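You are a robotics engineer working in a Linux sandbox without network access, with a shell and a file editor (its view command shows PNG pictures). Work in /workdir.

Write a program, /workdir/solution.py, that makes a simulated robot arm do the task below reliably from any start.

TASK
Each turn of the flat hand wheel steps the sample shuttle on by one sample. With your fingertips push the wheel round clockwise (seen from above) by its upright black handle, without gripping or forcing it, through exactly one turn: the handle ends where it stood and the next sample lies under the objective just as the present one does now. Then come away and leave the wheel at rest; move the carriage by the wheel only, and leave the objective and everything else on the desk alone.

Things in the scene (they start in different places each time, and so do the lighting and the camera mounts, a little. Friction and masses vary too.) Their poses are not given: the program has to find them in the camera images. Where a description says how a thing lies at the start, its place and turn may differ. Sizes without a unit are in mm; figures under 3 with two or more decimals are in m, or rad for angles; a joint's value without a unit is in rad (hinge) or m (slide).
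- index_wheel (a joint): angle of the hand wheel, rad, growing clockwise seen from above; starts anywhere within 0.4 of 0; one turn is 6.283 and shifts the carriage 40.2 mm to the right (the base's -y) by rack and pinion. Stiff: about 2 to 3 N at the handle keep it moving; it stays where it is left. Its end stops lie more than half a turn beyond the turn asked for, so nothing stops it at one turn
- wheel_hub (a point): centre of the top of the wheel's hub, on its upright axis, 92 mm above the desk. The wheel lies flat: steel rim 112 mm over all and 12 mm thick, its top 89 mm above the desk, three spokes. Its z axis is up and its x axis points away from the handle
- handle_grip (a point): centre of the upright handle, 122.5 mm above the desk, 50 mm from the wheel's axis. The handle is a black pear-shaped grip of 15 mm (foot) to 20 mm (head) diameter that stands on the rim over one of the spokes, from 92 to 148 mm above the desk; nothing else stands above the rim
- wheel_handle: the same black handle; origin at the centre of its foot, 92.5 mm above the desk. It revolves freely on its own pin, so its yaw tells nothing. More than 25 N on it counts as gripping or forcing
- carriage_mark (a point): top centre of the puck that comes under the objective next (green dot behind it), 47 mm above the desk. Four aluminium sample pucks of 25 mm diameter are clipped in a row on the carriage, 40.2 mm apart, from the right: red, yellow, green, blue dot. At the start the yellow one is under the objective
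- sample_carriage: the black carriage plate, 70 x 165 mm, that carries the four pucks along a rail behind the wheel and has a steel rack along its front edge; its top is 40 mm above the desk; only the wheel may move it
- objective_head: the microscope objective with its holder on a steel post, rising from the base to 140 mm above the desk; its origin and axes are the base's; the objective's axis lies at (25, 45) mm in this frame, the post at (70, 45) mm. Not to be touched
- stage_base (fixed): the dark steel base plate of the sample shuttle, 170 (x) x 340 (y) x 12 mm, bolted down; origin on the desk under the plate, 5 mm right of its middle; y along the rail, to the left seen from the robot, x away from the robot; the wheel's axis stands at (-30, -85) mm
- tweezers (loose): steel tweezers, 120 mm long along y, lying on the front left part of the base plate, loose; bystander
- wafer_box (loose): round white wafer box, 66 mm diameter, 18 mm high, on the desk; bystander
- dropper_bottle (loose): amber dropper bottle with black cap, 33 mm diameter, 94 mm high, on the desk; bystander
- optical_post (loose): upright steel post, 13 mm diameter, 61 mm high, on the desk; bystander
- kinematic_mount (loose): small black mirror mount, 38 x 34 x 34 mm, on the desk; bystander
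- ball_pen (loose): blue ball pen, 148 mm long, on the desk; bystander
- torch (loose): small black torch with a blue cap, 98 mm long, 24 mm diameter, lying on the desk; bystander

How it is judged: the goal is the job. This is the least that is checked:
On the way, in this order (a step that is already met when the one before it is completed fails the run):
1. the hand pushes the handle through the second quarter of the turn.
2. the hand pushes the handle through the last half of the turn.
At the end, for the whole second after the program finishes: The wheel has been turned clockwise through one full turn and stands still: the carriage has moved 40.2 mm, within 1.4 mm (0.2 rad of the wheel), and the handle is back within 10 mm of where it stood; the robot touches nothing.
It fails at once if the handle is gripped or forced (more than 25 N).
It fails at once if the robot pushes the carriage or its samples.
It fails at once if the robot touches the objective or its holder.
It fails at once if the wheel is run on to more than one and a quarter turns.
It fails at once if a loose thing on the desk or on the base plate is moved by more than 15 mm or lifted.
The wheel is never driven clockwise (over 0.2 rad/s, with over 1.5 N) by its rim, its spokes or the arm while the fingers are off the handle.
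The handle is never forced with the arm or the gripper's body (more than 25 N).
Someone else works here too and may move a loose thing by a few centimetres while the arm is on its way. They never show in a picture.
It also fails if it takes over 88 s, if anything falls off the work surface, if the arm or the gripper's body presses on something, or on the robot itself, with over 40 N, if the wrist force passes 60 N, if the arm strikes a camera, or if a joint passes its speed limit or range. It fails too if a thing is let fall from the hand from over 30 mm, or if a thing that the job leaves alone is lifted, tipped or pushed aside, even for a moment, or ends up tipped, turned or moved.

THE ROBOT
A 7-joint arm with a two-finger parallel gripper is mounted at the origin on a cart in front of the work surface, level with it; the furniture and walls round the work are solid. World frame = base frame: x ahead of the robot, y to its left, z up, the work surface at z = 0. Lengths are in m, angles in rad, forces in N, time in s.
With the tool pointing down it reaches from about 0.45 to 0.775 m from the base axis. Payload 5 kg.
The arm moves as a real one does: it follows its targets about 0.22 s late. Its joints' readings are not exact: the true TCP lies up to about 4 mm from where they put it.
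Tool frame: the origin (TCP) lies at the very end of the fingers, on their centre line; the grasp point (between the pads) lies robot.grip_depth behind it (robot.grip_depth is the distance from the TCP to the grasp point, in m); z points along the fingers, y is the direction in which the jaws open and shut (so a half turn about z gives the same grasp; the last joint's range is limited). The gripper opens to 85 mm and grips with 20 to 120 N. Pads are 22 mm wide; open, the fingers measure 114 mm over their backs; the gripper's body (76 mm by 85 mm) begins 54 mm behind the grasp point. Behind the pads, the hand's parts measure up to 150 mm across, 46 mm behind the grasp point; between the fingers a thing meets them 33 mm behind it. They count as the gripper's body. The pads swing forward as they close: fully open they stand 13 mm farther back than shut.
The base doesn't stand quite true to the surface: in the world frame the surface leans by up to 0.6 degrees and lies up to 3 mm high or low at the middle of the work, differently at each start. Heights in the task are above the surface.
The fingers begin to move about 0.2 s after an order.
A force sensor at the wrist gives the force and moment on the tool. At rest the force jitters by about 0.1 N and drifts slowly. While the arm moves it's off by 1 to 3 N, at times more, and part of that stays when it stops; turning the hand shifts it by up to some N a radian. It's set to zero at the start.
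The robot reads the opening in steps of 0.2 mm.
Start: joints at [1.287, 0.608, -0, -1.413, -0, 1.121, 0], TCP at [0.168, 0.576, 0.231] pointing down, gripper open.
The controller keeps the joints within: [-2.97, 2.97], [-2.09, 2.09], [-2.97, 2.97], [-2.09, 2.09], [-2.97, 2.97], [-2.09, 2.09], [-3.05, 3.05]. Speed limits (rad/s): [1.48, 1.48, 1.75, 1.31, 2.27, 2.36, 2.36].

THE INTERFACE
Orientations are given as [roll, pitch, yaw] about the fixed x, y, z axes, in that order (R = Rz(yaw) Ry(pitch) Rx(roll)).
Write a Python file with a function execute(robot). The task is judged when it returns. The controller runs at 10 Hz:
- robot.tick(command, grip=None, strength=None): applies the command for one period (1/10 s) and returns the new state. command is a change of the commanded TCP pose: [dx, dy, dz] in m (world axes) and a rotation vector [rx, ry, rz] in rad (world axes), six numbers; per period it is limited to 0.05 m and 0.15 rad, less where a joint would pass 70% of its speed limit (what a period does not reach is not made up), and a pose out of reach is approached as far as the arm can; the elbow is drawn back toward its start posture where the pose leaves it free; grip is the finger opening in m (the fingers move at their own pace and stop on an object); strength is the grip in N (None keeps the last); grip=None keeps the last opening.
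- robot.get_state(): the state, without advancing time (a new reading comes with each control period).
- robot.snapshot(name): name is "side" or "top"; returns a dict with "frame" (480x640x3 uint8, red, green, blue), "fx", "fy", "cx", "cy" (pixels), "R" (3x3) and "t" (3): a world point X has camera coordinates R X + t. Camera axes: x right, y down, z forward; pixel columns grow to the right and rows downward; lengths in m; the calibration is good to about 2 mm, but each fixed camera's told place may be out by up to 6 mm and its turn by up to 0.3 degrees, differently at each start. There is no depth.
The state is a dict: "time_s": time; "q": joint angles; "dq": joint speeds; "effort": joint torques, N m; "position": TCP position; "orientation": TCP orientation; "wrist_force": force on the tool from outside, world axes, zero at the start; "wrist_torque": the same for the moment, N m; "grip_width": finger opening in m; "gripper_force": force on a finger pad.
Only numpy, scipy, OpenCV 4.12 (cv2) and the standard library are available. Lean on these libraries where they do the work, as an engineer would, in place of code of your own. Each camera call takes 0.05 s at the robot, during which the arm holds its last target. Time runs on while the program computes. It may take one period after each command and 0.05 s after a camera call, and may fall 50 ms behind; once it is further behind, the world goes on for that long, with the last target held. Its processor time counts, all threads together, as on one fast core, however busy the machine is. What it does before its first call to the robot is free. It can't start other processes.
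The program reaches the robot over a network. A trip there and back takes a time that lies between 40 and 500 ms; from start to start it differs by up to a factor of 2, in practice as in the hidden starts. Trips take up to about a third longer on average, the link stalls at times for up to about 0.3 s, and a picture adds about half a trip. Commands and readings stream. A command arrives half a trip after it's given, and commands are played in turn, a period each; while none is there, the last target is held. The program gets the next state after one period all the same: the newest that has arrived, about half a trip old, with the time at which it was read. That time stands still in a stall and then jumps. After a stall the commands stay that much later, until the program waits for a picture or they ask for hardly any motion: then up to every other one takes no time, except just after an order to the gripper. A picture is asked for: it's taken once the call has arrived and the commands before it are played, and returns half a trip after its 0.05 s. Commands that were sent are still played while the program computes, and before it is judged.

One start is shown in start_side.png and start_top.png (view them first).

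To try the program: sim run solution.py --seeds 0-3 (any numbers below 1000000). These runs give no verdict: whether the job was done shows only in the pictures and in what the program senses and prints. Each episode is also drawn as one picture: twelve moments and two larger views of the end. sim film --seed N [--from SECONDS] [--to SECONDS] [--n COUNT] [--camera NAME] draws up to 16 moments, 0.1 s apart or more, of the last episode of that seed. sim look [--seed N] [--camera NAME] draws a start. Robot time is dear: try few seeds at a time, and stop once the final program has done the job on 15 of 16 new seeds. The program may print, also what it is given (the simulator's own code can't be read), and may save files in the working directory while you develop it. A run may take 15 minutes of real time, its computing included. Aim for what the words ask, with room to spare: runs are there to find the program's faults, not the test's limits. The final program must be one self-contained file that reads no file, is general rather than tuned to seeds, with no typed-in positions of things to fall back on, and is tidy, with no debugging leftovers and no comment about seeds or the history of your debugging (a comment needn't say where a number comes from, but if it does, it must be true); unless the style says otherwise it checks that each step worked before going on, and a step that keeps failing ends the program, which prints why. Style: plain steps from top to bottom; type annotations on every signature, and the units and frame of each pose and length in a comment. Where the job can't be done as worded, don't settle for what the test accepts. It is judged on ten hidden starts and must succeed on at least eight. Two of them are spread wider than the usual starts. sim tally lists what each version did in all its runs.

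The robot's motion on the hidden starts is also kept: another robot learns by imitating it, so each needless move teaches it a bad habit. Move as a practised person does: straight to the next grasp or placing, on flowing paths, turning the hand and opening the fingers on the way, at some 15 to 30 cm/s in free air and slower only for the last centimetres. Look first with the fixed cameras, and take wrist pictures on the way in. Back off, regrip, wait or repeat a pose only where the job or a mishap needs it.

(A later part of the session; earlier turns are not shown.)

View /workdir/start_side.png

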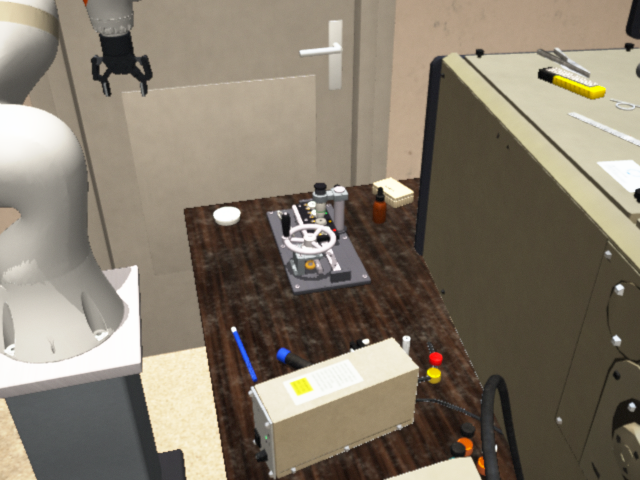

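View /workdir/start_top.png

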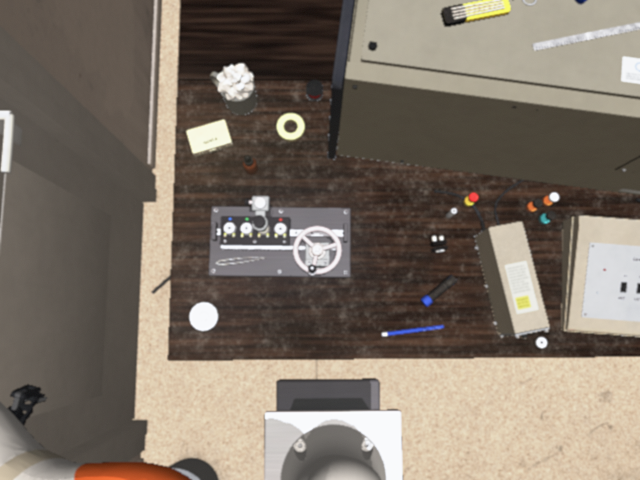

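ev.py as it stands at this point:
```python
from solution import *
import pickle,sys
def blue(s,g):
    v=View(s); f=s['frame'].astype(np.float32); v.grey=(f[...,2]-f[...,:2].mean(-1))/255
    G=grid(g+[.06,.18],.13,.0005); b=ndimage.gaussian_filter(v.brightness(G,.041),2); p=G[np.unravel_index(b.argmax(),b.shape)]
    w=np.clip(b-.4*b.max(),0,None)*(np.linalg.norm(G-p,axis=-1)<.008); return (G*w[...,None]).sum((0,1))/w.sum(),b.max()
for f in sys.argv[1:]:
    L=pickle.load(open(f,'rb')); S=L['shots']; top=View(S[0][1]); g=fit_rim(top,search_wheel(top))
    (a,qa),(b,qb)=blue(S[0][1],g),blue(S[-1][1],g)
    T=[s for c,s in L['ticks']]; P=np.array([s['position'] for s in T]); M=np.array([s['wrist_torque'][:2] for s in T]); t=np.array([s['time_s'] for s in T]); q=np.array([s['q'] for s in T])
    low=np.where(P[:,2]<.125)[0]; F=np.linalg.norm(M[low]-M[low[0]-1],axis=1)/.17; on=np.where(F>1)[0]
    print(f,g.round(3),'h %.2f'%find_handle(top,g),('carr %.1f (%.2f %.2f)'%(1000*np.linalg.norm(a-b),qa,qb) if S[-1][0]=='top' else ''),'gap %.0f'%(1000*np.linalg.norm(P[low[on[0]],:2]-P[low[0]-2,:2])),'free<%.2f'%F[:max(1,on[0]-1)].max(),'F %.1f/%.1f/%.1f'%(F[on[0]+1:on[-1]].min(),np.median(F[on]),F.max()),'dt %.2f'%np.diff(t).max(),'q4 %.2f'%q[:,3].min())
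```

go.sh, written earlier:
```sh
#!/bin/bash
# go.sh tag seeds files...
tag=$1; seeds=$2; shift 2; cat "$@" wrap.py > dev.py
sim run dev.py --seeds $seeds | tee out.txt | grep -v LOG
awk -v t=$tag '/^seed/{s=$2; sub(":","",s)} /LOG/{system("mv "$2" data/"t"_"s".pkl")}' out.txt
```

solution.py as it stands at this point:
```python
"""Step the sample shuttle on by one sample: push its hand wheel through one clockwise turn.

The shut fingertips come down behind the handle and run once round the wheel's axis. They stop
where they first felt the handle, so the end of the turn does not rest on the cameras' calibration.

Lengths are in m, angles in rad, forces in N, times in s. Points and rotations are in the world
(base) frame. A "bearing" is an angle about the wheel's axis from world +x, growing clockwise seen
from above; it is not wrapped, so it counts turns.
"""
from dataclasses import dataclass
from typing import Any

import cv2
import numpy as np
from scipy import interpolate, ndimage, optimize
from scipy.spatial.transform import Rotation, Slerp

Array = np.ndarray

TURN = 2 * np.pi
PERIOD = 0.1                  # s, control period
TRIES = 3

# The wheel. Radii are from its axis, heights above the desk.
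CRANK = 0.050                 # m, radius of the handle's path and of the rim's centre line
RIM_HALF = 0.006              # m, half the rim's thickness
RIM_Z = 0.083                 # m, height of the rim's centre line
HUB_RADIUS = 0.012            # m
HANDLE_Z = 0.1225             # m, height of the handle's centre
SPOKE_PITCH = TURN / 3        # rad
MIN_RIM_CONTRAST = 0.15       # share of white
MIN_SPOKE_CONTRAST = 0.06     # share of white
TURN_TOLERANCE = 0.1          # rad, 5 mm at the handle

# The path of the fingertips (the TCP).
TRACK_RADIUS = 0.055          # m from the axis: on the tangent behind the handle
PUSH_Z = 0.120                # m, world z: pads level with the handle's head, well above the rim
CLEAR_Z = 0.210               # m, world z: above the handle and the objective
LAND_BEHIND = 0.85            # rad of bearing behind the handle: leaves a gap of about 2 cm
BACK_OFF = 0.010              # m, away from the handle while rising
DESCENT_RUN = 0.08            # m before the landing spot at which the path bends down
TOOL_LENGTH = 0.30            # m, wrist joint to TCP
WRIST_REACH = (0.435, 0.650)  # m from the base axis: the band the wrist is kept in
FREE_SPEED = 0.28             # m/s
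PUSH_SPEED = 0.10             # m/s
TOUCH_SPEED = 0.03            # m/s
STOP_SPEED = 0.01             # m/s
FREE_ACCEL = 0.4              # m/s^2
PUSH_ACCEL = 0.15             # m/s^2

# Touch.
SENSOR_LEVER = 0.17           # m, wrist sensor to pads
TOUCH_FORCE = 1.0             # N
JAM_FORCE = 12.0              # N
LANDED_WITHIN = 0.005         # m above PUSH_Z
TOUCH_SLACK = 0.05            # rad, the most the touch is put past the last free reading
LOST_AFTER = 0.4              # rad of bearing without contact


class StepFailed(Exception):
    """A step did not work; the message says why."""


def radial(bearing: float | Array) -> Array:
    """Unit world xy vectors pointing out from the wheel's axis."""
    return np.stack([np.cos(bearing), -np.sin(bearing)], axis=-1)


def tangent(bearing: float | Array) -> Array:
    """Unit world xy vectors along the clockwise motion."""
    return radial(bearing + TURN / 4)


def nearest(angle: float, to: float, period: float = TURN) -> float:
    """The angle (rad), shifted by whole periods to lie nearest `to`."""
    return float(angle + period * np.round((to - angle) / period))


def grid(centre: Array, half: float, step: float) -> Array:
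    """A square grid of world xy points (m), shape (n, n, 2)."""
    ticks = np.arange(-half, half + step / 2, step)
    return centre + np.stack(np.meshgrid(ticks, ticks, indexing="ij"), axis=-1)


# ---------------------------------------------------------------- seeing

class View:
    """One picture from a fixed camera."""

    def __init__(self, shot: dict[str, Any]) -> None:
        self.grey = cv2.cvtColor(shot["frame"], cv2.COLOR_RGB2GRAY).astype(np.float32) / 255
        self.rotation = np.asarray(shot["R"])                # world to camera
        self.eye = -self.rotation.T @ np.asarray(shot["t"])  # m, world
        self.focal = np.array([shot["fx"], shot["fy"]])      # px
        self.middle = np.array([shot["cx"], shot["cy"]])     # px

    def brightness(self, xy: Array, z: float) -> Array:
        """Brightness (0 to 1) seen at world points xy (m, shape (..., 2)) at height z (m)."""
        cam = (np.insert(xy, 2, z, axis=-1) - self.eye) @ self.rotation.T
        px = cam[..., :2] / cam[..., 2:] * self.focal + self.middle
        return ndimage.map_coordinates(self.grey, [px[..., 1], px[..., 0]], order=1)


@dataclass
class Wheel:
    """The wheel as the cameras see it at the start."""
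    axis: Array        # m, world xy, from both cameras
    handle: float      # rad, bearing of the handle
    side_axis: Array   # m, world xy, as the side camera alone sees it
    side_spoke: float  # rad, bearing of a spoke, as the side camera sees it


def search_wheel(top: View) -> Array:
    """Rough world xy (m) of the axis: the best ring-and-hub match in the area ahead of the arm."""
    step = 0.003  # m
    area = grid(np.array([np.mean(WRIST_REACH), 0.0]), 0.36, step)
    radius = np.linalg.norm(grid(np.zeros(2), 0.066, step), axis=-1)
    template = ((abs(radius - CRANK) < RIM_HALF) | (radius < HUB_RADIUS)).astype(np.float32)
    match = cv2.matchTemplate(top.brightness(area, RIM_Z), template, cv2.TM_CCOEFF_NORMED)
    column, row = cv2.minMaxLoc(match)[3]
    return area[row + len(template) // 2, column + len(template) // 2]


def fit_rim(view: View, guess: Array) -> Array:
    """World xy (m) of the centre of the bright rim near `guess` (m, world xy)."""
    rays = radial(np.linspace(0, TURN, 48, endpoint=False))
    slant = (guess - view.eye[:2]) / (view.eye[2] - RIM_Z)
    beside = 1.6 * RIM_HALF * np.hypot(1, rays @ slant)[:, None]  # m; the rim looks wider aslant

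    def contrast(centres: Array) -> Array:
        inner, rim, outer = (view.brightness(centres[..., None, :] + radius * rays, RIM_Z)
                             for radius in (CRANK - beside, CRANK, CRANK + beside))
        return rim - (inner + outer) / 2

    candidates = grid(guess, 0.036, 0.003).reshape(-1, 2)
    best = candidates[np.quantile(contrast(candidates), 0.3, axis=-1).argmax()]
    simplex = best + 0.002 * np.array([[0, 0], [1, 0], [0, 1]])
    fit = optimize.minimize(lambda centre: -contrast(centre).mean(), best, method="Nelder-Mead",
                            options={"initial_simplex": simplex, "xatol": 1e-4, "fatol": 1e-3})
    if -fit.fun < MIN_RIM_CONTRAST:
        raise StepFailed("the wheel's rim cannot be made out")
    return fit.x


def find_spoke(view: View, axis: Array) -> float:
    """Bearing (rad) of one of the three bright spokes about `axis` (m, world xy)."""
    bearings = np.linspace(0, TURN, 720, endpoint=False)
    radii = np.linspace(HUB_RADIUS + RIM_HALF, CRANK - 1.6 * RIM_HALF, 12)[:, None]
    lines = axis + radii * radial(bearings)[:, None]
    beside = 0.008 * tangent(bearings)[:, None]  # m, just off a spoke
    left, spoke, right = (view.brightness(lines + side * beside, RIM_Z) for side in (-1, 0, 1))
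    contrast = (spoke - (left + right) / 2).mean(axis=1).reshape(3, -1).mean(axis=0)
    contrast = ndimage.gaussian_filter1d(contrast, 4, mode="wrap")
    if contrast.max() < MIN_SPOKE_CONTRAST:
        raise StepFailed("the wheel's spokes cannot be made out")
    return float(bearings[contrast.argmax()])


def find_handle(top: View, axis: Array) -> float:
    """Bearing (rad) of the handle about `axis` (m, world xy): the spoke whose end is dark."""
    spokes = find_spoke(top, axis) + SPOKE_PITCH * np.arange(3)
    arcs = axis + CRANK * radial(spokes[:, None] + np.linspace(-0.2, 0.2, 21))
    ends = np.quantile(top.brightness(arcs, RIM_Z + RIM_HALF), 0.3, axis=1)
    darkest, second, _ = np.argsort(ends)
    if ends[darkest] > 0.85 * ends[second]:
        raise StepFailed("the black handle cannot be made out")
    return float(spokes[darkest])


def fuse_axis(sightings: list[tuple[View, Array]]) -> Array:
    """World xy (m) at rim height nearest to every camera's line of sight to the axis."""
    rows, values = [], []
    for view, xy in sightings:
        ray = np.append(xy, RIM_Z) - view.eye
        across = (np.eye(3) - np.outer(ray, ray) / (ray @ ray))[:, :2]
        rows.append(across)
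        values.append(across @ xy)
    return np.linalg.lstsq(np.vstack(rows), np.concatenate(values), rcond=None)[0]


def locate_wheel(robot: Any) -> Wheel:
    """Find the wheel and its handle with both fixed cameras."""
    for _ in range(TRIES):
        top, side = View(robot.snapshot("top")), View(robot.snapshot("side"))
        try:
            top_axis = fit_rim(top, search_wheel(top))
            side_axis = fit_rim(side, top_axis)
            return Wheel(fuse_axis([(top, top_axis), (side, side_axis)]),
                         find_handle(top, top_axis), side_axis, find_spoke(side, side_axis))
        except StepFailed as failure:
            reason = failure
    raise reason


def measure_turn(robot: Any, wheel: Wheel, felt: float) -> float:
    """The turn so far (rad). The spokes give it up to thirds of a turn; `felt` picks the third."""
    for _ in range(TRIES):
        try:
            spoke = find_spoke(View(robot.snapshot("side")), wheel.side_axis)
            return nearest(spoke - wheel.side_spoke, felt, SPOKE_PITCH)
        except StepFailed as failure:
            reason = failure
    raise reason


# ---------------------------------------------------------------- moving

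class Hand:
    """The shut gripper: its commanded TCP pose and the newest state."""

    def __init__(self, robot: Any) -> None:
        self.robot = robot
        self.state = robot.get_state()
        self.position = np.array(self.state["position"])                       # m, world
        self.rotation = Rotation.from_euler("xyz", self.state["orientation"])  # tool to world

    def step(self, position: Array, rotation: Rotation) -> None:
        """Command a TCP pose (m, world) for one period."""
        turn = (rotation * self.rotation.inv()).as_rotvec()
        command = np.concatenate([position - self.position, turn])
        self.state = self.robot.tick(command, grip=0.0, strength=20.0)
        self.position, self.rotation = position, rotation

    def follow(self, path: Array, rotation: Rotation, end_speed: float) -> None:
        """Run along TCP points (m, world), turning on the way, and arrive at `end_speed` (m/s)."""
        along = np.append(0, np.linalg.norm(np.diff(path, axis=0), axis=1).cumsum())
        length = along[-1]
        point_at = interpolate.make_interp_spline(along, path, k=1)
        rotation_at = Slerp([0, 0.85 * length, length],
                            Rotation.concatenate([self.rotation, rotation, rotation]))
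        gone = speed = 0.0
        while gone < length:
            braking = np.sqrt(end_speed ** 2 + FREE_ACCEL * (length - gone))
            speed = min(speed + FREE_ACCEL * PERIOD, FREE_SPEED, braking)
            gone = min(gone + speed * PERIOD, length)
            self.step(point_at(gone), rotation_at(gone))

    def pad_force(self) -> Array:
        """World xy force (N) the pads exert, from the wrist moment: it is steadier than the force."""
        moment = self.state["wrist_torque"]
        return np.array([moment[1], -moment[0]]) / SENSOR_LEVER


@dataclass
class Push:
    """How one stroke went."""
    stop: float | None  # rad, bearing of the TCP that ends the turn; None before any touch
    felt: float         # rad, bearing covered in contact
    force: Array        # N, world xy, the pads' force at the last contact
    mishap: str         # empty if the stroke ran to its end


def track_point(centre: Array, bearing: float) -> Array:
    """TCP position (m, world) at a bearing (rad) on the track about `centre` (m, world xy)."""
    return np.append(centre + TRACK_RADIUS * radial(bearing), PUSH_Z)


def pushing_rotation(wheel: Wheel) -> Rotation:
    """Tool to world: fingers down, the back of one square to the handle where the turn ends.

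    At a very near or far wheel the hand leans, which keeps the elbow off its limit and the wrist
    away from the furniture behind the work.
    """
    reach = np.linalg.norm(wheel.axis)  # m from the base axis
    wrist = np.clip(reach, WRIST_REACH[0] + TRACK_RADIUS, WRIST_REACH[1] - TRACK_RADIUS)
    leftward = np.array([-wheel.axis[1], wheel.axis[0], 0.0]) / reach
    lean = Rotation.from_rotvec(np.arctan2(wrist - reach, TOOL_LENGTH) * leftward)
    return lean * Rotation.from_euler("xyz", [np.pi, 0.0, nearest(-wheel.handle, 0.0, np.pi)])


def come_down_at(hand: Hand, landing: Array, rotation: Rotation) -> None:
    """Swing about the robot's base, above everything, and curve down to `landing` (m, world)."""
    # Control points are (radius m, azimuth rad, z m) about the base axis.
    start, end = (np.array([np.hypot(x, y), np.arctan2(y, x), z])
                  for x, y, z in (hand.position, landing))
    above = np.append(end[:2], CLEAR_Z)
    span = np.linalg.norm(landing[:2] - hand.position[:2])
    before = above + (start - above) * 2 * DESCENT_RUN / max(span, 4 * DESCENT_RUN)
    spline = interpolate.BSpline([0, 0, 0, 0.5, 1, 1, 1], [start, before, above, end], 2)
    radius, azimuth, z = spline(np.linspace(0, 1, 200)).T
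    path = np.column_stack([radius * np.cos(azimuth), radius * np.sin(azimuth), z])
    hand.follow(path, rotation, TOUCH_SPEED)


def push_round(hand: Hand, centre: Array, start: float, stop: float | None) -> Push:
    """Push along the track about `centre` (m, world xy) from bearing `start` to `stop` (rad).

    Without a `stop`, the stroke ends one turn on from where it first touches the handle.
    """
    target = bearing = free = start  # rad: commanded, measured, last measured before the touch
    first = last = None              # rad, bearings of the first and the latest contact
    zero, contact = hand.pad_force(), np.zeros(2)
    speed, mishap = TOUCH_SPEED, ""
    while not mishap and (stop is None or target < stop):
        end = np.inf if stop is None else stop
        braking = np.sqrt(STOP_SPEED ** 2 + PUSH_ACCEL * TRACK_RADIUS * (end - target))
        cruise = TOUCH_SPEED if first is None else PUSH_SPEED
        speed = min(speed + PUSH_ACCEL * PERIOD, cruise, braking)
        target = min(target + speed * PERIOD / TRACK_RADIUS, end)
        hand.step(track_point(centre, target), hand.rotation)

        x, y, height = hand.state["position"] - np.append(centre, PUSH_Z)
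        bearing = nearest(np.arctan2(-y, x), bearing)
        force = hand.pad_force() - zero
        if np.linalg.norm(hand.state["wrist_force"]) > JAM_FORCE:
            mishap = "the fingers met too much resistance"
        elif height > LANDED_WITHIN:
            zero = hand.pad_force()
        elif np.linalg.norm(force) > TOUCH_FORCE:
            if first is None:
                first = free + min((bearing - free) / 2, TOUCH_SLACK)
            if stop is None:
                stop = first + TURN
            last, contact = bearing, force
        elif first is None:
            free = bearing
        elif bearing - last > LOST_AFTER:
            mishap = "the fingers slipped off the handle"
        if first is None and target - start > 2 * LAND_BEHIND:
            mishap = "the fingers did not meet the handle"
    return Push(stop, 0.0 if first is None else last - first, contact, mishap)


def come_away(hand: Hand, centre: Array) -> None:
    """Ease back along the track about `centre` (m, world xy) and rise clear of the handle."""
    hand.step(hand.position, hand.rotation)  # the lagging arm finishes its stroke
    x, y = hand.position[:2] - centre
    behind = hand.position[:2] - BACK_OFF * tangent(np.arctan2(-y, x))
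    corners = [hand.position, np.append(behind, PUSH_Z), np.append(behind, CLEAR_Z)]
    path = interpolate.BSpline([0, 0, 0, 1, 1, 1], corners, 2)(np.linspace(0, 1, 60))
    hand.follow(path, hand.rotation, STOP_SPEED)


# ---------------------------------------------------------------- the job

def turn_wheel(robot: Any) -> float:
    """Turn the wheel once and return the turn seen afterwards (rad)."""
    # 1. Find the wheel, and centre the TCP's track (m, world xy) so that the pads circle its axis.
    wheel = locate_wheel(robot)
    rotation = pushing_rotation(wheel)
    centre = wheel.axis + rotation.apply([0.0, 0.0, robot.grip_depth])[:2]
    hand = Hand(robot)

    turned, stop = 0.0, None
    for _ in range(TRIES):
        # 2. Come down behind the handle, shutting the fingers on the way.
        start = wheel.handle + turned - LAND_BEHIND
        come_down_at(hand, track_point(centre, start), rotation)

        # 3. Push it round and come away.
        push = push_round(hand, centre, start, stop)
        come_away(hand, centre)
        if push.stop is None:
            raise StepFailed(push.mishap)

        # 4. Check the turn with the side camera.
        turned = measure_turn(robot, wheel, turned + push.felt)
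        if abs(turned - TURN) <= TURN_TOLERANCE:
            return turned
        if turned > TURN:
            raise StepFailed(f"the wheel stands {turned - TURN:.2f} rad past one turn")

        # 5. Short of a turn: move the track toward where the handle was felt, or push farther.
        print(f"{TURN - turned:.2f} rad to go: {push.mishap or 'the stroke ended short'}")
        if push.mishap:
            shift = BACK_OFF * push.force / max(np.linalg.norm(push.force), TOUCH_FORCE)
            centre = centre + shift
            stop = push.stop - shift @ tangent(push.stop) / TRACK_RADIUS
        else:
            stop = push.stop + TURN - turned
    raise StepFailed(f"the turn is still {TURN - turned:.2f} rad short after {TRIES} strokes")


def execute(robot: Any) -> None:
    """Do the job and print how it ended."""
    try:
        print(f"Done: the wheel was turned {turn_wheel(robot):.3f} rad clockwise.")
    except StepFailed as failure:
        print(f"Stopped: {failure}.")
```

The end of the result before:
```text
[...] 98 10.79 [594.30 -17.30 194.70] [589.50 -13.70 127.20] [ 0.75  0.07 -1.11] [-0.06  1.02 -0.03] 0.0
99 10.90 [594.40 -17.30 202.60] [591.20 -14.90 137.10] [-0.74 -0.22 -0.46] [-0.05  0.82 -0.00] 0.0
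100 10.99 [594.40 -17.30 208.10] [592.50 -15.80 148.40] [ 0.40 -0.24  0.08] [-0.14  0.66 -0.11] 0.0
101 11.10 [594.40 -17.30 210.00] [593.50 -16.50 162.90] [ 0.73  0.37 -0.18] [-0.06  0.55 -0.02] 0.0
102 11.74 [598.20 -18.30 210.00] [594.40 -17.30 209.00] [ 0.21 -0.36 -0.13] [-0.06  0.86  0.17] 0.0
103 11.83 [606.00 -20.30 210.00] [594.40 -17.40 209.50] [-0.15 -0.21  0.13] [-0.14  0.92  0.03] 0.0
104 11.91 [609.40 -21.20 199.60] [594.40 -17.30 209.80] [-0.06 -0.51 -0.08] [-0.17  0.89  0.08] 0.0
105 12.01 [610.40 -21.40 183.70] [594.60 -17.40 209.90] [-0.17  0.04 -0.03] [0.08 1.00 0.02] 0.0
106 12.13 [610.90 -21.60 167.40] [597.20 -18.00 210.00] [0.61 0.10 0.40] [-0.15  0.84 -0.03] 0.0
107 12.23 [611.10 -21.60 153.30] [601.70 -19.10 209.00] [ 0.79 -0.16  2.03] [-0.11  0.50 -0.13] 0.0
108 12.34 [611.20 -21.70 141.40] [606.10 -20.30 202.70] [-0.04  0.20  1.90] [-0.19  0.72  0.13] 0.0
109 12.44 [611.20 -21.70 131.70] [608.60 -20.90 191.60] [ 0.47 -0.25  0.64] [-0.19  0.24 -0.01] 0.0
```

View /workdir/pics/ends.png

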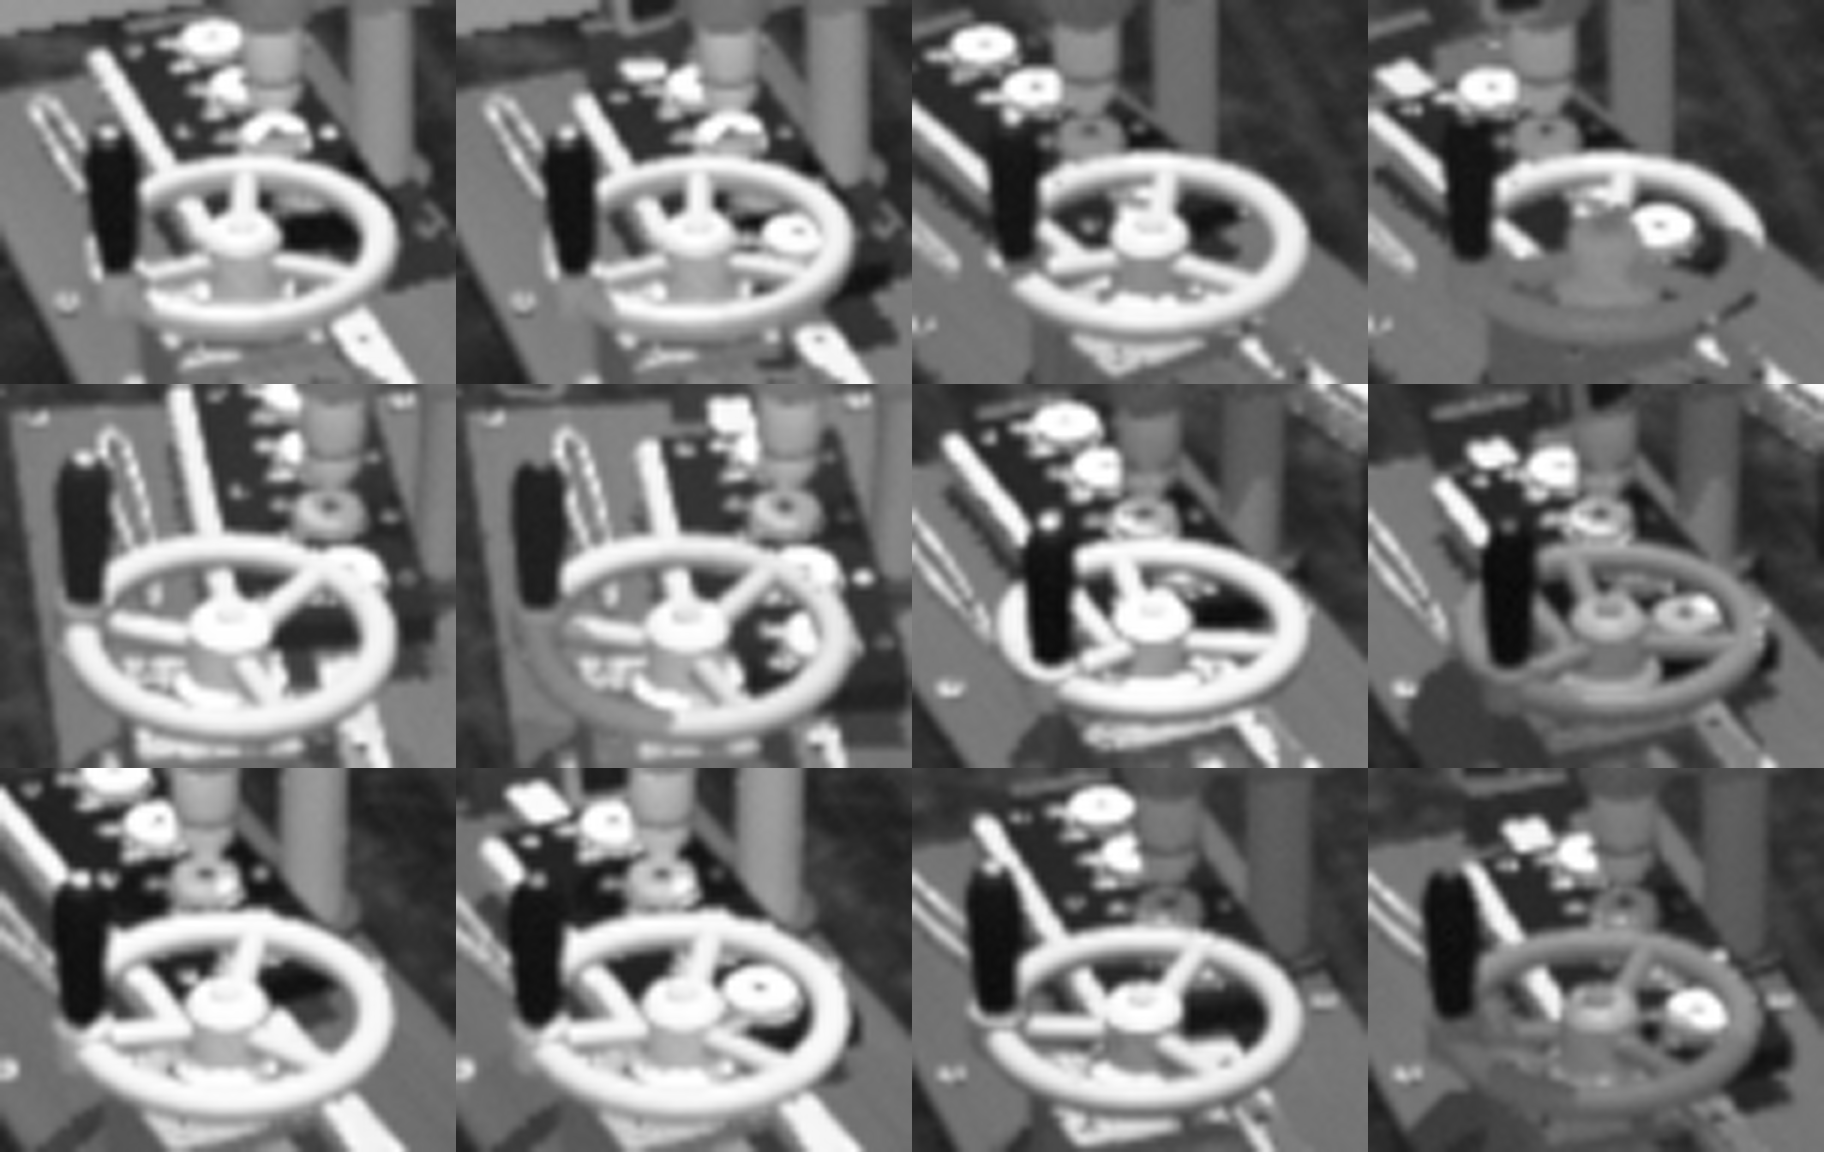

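```bash
cd /workdir; cat > t3.py <<'E'
from solution import *
import pickle,glob
def patch(v,axis,bs,lim):
    d=axis-v.eye[:2]; ac=np.array([-d[1],d[0]])/np.linalg.norm(d)
    xy=axis+CRANK*radial(bs)[:,None]+np.linspace(-.012,.012,17)[:,None]*ac
    return np.concatenate([v.brightness(xy,z) for z in np.arange(.078,.156,.0015)],axis=1)
for f in sorted(glob.glob('data/[ab]_*.pkl')):
    S=pickle.load(open(f,'rb'))['shots']; V=[View(s) for n,s in S]; ta=fit_rim(V[0],search_wheel(V[0])); sa=fit_rim(V[1],ta); h=find_handle(V[0],ta)
    for k in range(3 if '/a_' in f else 2,len(V)-1):
      o=''
      for lim in(.2,.25,.3):
        d=np.arange(-3.14,3.14,.01); r=np.minimum(patch(V[1],sa,np.array([h]),lim),lim); p=np.minimum(patch(V[k],sa,h+d,lim),lim)
        c=cv2.matchTemplate(p,r,cv2.TM_CCOEFF_NORMED).ravel(); i=c.argmax(); o+='  | %.2f c %.2f other %.2f'%(d[i],c[i],c[abs(d-d[i])>.2].max())
      print(f,k,o, 'black %.2f'%np.quantile(r,.25))
E
python3 t3.py
```

```text
data/a_0.pkl 3   | 0.12 c 0.98 other 0.74  | 0.12 c 0.98 other 0.73  | 0.12 c 0.98 other 0.72 black 0.10
data/a_1.pkl 3   | 0.18 c 0.97 other 0.79  | 0.17 c 0.98 other 0.80  | 0.16 c 0.98 other 0.80 black 0.10
data/b_2.pkl 2   | -0.02 c 0.99 other 0.53  | -0.02 c 0.99 other 0.55  | -0.02 c 1.00 other 0.57 black 0.10
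data/b_3.pkl 2   | 0.02 c 0.96 other 0.70  | 0.02 c 0.97 other 0.68  | 0.02 c 0.97 other 0.66 black 0.11
data/b_4.pkl 2   | -0.03 c 0.97 other 0.76  | -0.03 c 0.98 other 0.78  | -0.03 c 0.98 other 0.79 black 0.15
data/b_5.pkl 2   | -0.03 c 0.93 other 0.31  | -0.03 c 0.92 other 0.42  | -0.03 c 0.92 other 0.45 black 0.10
data/b_5.pkl 3   | 0.07 c 0.93 other 0.38  | 0.07 c 0.93 other 0.47  | 0.07 c 0.92 other 0.49 black 0.10
data/b_6.pkl 2   | 0.01 c 0.96 other 0.63  | 0.01 c 0.96 other 0.60  | 0.01 c 0.95 other 0.58 black 0.09
data/b_7.pkl 2   | -0.05 c 0.97 other 0.85  | -0.05 c 0.97 other 0.83  | -0.05 c 0.96 other 0.82 black 0.09
data/b_7.pkl 3   | 0.08 c 0.97 other 0.80  | 0.08 c 0.97 other 0.81  | 0.07 c 0.97 other 0.80 black 0.09
data/b_7.pkl 4   | 0.12 c 0.96 other 0.82  | 0.11 c 0.96 other 0.81  | 0.11 c 0.95 other 0.81 black 0.09
```

```bash
cd /workdir; python3 - <<'E'
s=open('solution.py').read()
def rep(a,b):
    global s
    assert s.count(a)==1,a
    s=s.replace(a,b)
rep("HANDLE_Z = 0.1225             # m, height of the handle's centre\n","HANDLE_RADIUS = 0.010         # m, at its head\nHANDLE_TOP = 0.148            # m\n")
rep("TURN_TOLERANCE = 0.1          # rad, 5 mm at the handle\n","MIN_HANDLE_MATCH = 0.5        # normalised correlation\nTURN_TOLERANCE = 0.11         # rad, 5.5 mm at the handle\nMAX_NUDGE = 0.35              # rad, the most a completed stroke can plausibly be short\n")
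rep('''    axis: Array        # m, world xy, from both cameras
    handle: float      # rad, bearing of the handle
    side_axis: Array   # m, world xy, as the side camera alone sees it
    side_spoke: float  # rad, bearing of a spoke, as the side camera sees it
''','''    axis: Array       # m, world xy, from both cameras
    handle: float     # rad, bearing of the handle
    side: View        # the side picture
    side_axis: Array  # m, world xy, the axis as the side camera alone sees it
''')
rep("side_axis, find_spoke(side, side_axis))","side, side_axis)")
a=s.index("def measure_turn"); b=s.index("# ---------------------------------------------------------------- moving")
s=s[:a]+'''def handle_patches(view: View, axis: Array, bearings: Array) -> Array:
    """The picture round a handle at each bearing (rad) about `axis` (m, world xy), a row each."""
    sight = axis - view.eye[:2]
    across = np.array([-sight[1], sight[0]]) / np.linalg.norm(sight)
    offsets = HANDLE_RADIUS * np.linspace(-1.2, 1.2, 17)[:, None] * across
    xy = axis + CRANK * radial(bearings)[:, None] + offsets
    heights = np.linspace(RIM_Z - RIM_HALF, HANDLE_TOP + RIM_HALF, 52)
    return np.hstack([view.brightness(xy, z) for z in heights])


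def measure_turn(robot: Any, wheel: Wheel, felt: float) -> float:
    """The turn so far (rad), from the handle's outline in the side camera, sought near `felt`.

    All but the darkest tones are cut off, so that the arm's shadow does not matter.
    """
    before = handle_patches(wheel.side, wheel.side_axis, np.array([wheel.handle]))
    ceiling = 2.5 * float(np.quantile(before, 0.25))
    turns = felt + np.linspace(-1.2, 1.2, 241)
    for _ in range(TRIES):
        now = handle_patches(View(robot.snapshot("side")), wheel.side_axis, wheel.handle + turns)
        match = cv2.matchTemplate(np.minimum(now, ceiling), np.minimum(before, ceiling),
                                  cv2.TM_CCOEFF_NORMED)
        if match.max() >= MIN_HANDLE_MATCH:
            return float(turns[match.argmax()])
    raise StepFailed("the handle cannot be made out after the stroke")


'''+s[b:]
rep('''past one turn")
''','''past one turn")
        if not push.mishap and TURN - turned > MAX_NUDGE:
            raise StepFailed(f"a whole turn was felt, but the camera shows {turned:.2f} rad")
''')
rep("{turn_wheel(robot):.3f}","{turn_wheel(robot):.2f}")
open('solution.py','w').write(s)
E
inj(){ cat > inj.py <<E

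_f=fuse_axis
def fuse_axis(s): return _f(s)+np.array([$1,$2])
E
}
inj 0.009 0; ./go.sh c 8 solution.py inj.py
inj -0.007 0.007; ./go.sh c 9 solution.py inj.py
inj 0 -0.022; ./go.sh c 4 solution.py inj.py
python3 ev.py data/c_*.pkl
```

```text
seed 8: ran (13.71 s)
  peaks (forces smoothed over 0.04 s; joint_speed as a share of its limit): {'wrist_N': 4.26, 'joint_speed': 0.3}
  printed:
    Done: the wheel was turned 6.25 rad clockwise.
seed 8 drawn, picture: /workdir/pics/film_17_8.png
1 run
seed 9: ran (13.63 s)
  peaks (forces smoothed over 0.04 s; joint_speed as a share of its limit): {'wrist_N': 4.7, 'joint_speed': 0.3}
  printed:
    Done: the wheel was turned 6.27 rad clockwise.
seed 9 drawn, picture: /workdir/pics/film_18_9.png
1 run
seed 4: ran (18.99 s)
  peaks (forces smoothed over 0.04 s; joint_speed as a share of its limit): {'wrist_N': 7.67, 'joint_speed': 0.43}
  printed:
    2.37 rad to go: the fingers slipped off the handle
    Done: the wheel was turned 6.30 rad clockwise.
seed 4 drawn, picture: /workdir/pics/film_19_4.png
1 run
data/c_4.pkl [ 0.546 -0.058] h 3.61 carr 40.1 (0.45 0.39) gap 43 free<0.23 F 0.0/3.0/9.3 dt 0.62 q4 -1.83
data/c_8.pkl [0.523 0.017] h 2.81 carr 40.3 (0.38 0.32) gap 30 free<0.16 F 2.1/3.0/4.2 dt 0.23 q4 -1.88
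data/c_9.pkl [ 0.585 -0.004] h 2.35 carr 39.5 (0.38 0.31) gap 14 free<0.19 F 2.5/3.1/6.4 dt 0.17 q4 -1.76
```

```bash
cd /workdir; for c in $(grep -oE '^[A-Z_]+ =' solution.py | tr -d ' ='); do [ $(grep -cw $c solution.py) -lt 2 ] && echo unused $c; done; sim run solution.py --seeds 100-107
```

```text
seed 100: ran (13.02 s)
  peaks (forces smoothed over 0.04 s; joint_speed as a share of its limit): {'wrist_N': 4.44, 'joint_speed': 0.3}
  printed:
    Done: the wheel was turned 6.24 rad clockwise.
seed 101: ran (13.14 s)
  peaks (forces smoothed over 0.04 s; joint_speed as a share of its limit): {'wrist_N': 3.64, 'joint_speed': 0.28}
  printed:
    Done: the wheel was turned 6.25 rad clockwise.
seed 102: ran (11.86 s)
  peaks (forces smoothed over 0.04 s; joint_speed as a share of its limit): {'wrist_N': 3.69, 'joint_speed': 0.27}
  printed:
    Done: the wheel was turned 6.26 rad clockwise.
seed 103: ran (11.82 s)
  peaks (forces smoothed over 0.04 s; joint_speed as a share of its limit): {'wrist_N': 3.99, 'joint_speed': 0.29}
  printed:
    Done: the wheel was turned 6.26 rad clockwise.
seed 104: ran (13.01 s)
  peaks (forces smoothed over 0.04 s; joint_speed as a share of its limit): {'wrist_N': 3.34, 'joint_speed': 0.29}
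  printed:
    Done: the wheel was turned 6.28 rad clockwise.
seed 105: ran (11.92 s)
  peaks (forces smoothed over 0.04 s; joint_speed as a share of its limit): {'wrist_N': 4.8, 'joint_speed': 0.26}
  printed:
    Done: the wheel was turned 6.27 rad clockwise.
seed 106: ran (13.68 s)
  peaks (forces smoothed over 0.04 s; joint_speed as a share of its limit): {'wrist_N': 3.91, 'joint_speed': 0.3}
  printed:
    Done: the wheel was turned 6.25 rad clockwise.
seed 107: ran (12.87 s)
  peaks (forces smoothed over 0.04 s; joint_speed as a share of its limit): {'wrist_N': 3.77, 'joint_speed': 0.3}
  printed:
    Done: the wheel was turned 6.22 rad clockwise.
seed 100 drawn, picture: /workdir/pics/film_27_100.png
seed 101 drawn, picture: /workdir/pics/film_27_101.png
seed 102 drawn, picture: /workdir/pics/film_27_102.png
seed 103 drawn, picture: /workdir/pics/film_27_103.png
seed 104 drawn, picture: /workdir/pics/film_27_104.png
seed 105 drawn, picture: /workdir/pics/film_27_105.png
seed 106 drawn, picture: /workdir/pics/film_27_106.png
seed 107 drawn, picture: /workdir/pics/film_27_107.png
8 run
```

```bash
cd /workdir; sim run solution.py --seeds 108-115 | grep -v drawn; python3 - <<'E'
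import cv2,glob,numpy as np
ims=[]
for s in range(100,116):
    im=cv2.imread(glob.glob(f'pics/film_*_{s}.png')[0]); c=cv2.resize(im[810:990,780:1030],None,fx=1.9,fy=1.9,interpolation=cv2.INTER_CUBIC)
    c=cv2.convertScaleAbs(c,alpha=1.4); cv2.putText(c,str(s),(5,20),0,.7,(0,255,255),2); ims.append(c)
cv2.imwrite('pics/final.png',np.vstack([np.hstack(ims[i:i+4]) for i in range(0,16,4)]))
E
sim film --seed 107 --from 3.5 --to 12 --n 16 --camera side; sim tally
```

View /workdir/pics/final.png

```text
seed 108: ran (12.92 s)
  peaks (forces smoothed over 0.04 s; joint_speed as a share of its limit): {'wrist_N': 3.93, 'joint_speed': 0.3}
  printed:
    Done: the wheel was turned 6.28 rad clockwise.
seed 109: ran (13.33 s)
  peaks (forces smoothed over 0.04 s; joint_speed as a share of its limit): {'wrist_N': 3.69, 'joint_speed': 0.31}
  printed:
    Done: the wheel was turned 6.29 rad clockwise.
seed 110: ran (12.8 s)
  peaks (forces smoothed over 0.04 s; joint_speed as a share of its limit): {'wrist_N': 3.68, 'joint_speed': 0.3}
  printed:
    Done: the wheel was turned 6.25 rad clockwise.
seed 111: ran (13.42 s)
  peaks (forces smoothed over 0.04 s; joint_speed as a share of its limit): {'wrist_N': 3.51, 'joint_speed': 0.31}
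  printed:
    Done: the wheel was turned 6.27 rad clockwise.
seed 112: ran (12.82 s)
  peaks (forces smoothed over 0.04 s; joint_speed as a share of its limit): {'wrist_N': 3.33, 'joint_speed': 0.29}
  printed:
    Done: the wheel was turned 6.27 rad clockwise.
seed 113: ran (13.34 s)
  peaks (forces smoothed over 0.04 s; joint_speed as a share of its limit): {'wrist_N': 4.16, 'joint_speed': 0.31}
  printed:
    Done: the wheel was turned 6.23 rad clockwise.
seed 114: ran (13.67 s)
  peaks (forces smoothed over 0.04 s; joint_speed as a share of its limit): {'wrist_N': 3.62, 'joint_speed': 0.32}
  printed:
    Done: the wheel was turned 6.28 rad clockwise.
seed 115: ran (12.8 s)
  peaks (forces smoothed over 0.04 s; joint_speed as a share of its limit): {'wrist_N': 3.53, 'joint_speed': 0.3}
  printed:
    Done: the wheel was turned 6.26 rad clockwise.
8 run
picture: /workdir/pics/part_0_107.png
version 1, grab.py: 8 runs, on seeds 0-7; peak wrist force 0 N, highest fall 0 mm, largest shift of a thing to be left alone 0 mm
version 2, dev.py: 2 runs, on seeds 0-1; peak wrist force 4 N, highest fall 0 mm, largest shift of a thing to be left alone 0 mm
version 3, dev.py: 6 runs, on seeds 2-7; peak wrist force 5 N, highest fall 0 mm, largest shift of a thing to be left alone 0 mm
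version 4, dev.py: 1 runs, on seeds 8; peak wrist force 4 N, highest fall 0 mm, largest shift of a thing to be left alone 0 mm
version 5, dev.py: 1 runs, on seeds 9; peak wrist force 5 N, highest fall 0 mm, largest shift of a thing to be left alone 0 mm
version 6, dev.py: 1 runs, on seeds 4; peak wrist force 8 N, highest fall 0 mm, largest shift of a thing to be left alone 0 mm
version 7, solution.py as it stands: 16 runs, on seeds 100-115; peak wrist force 5 N, highest fall 0 mm, largest shift of a thing to be left alone 0 mm
```

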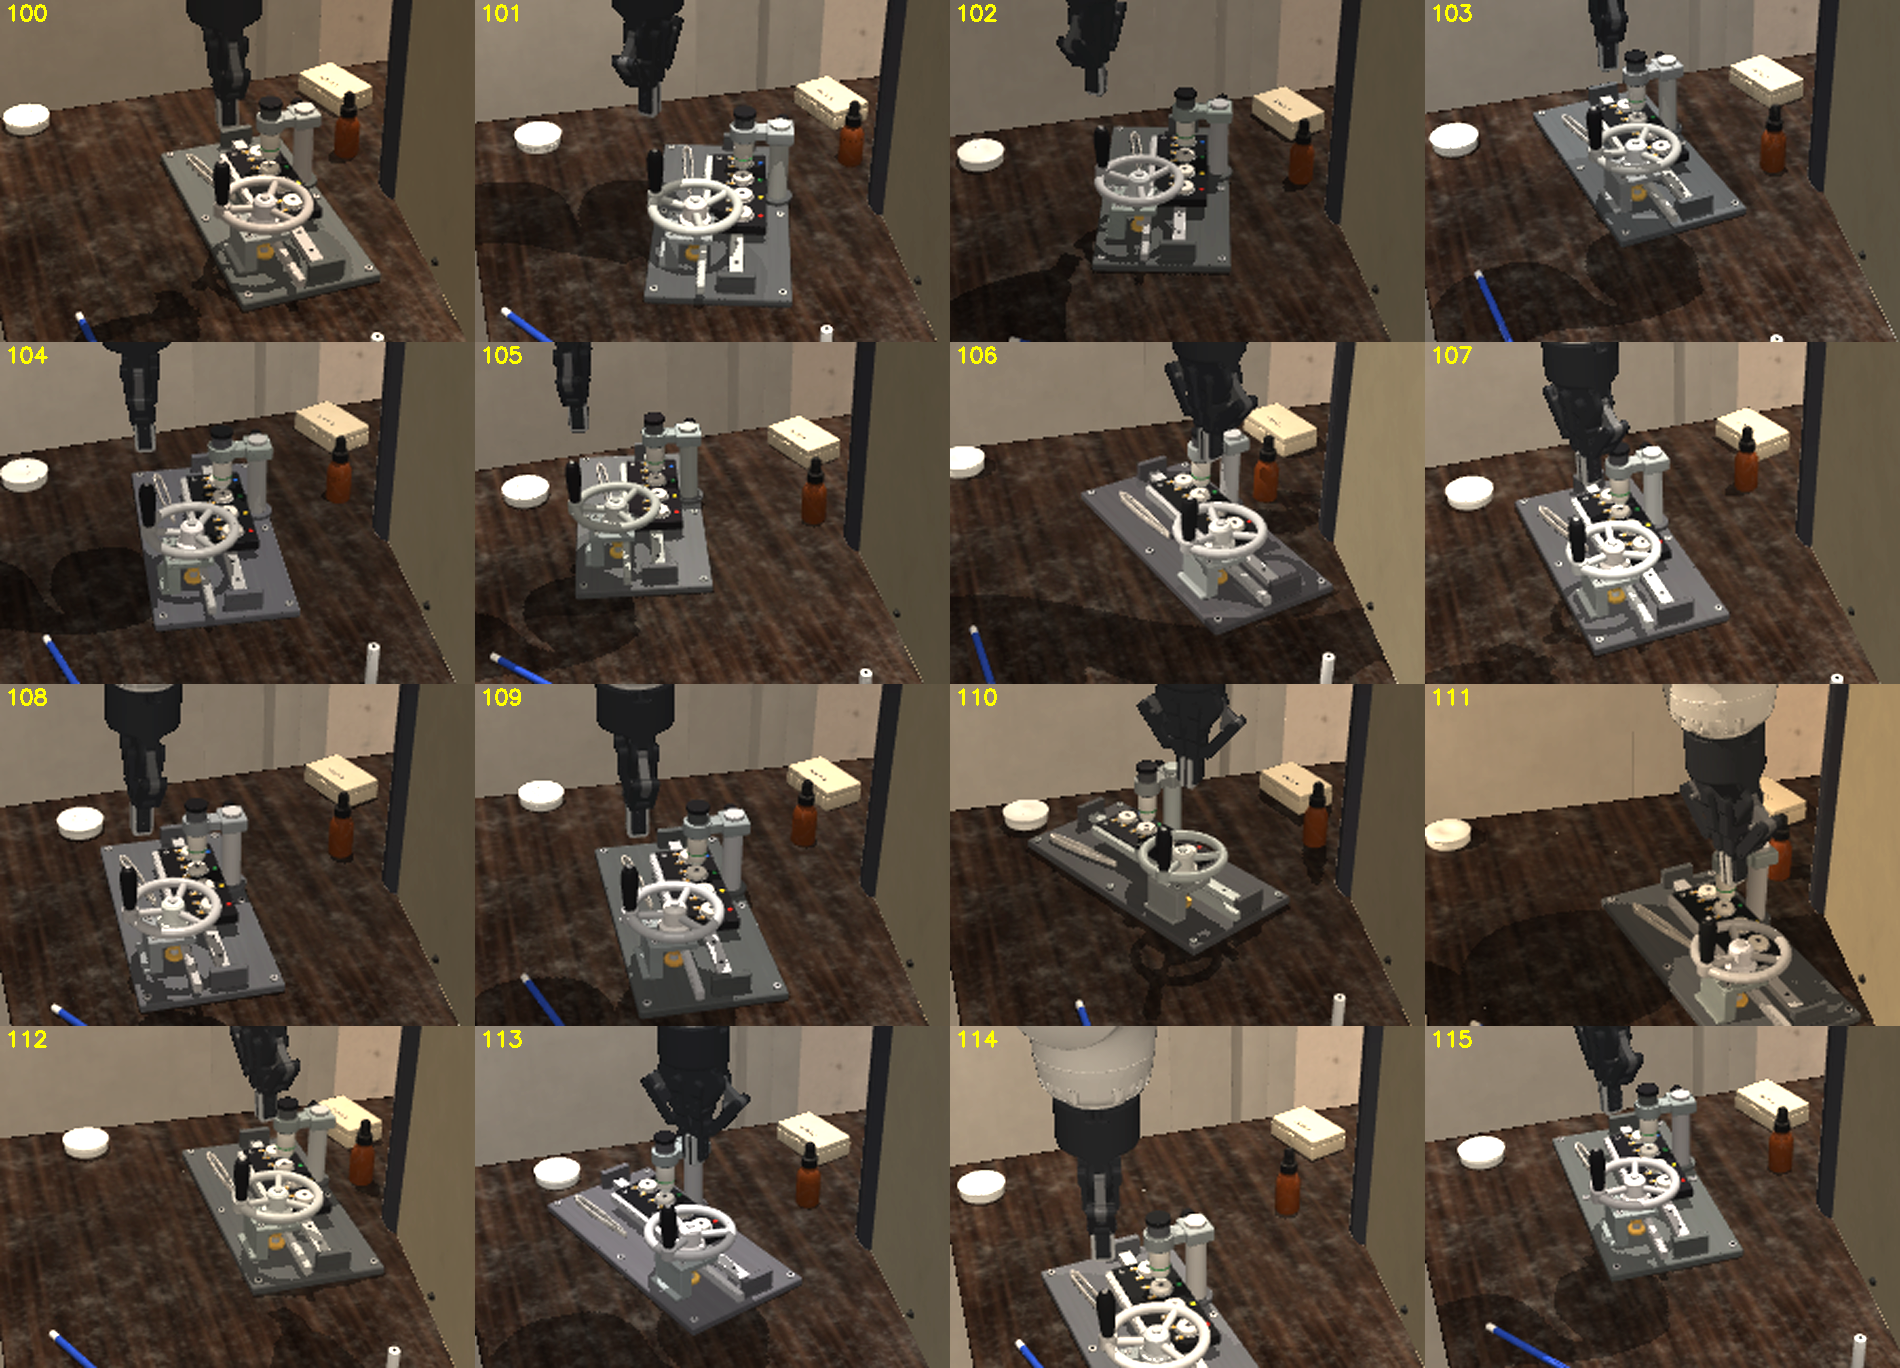

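View /workdir/pics/part_0_107.png

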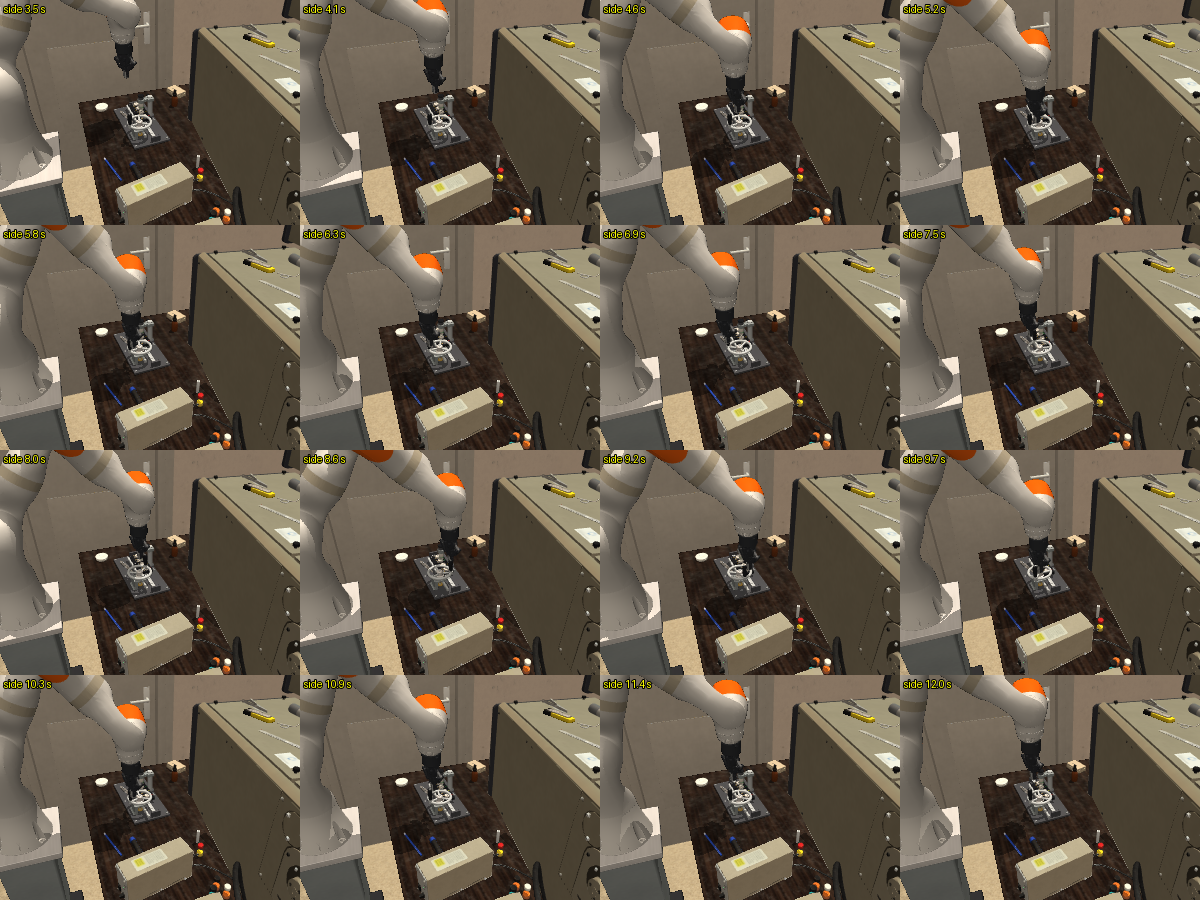

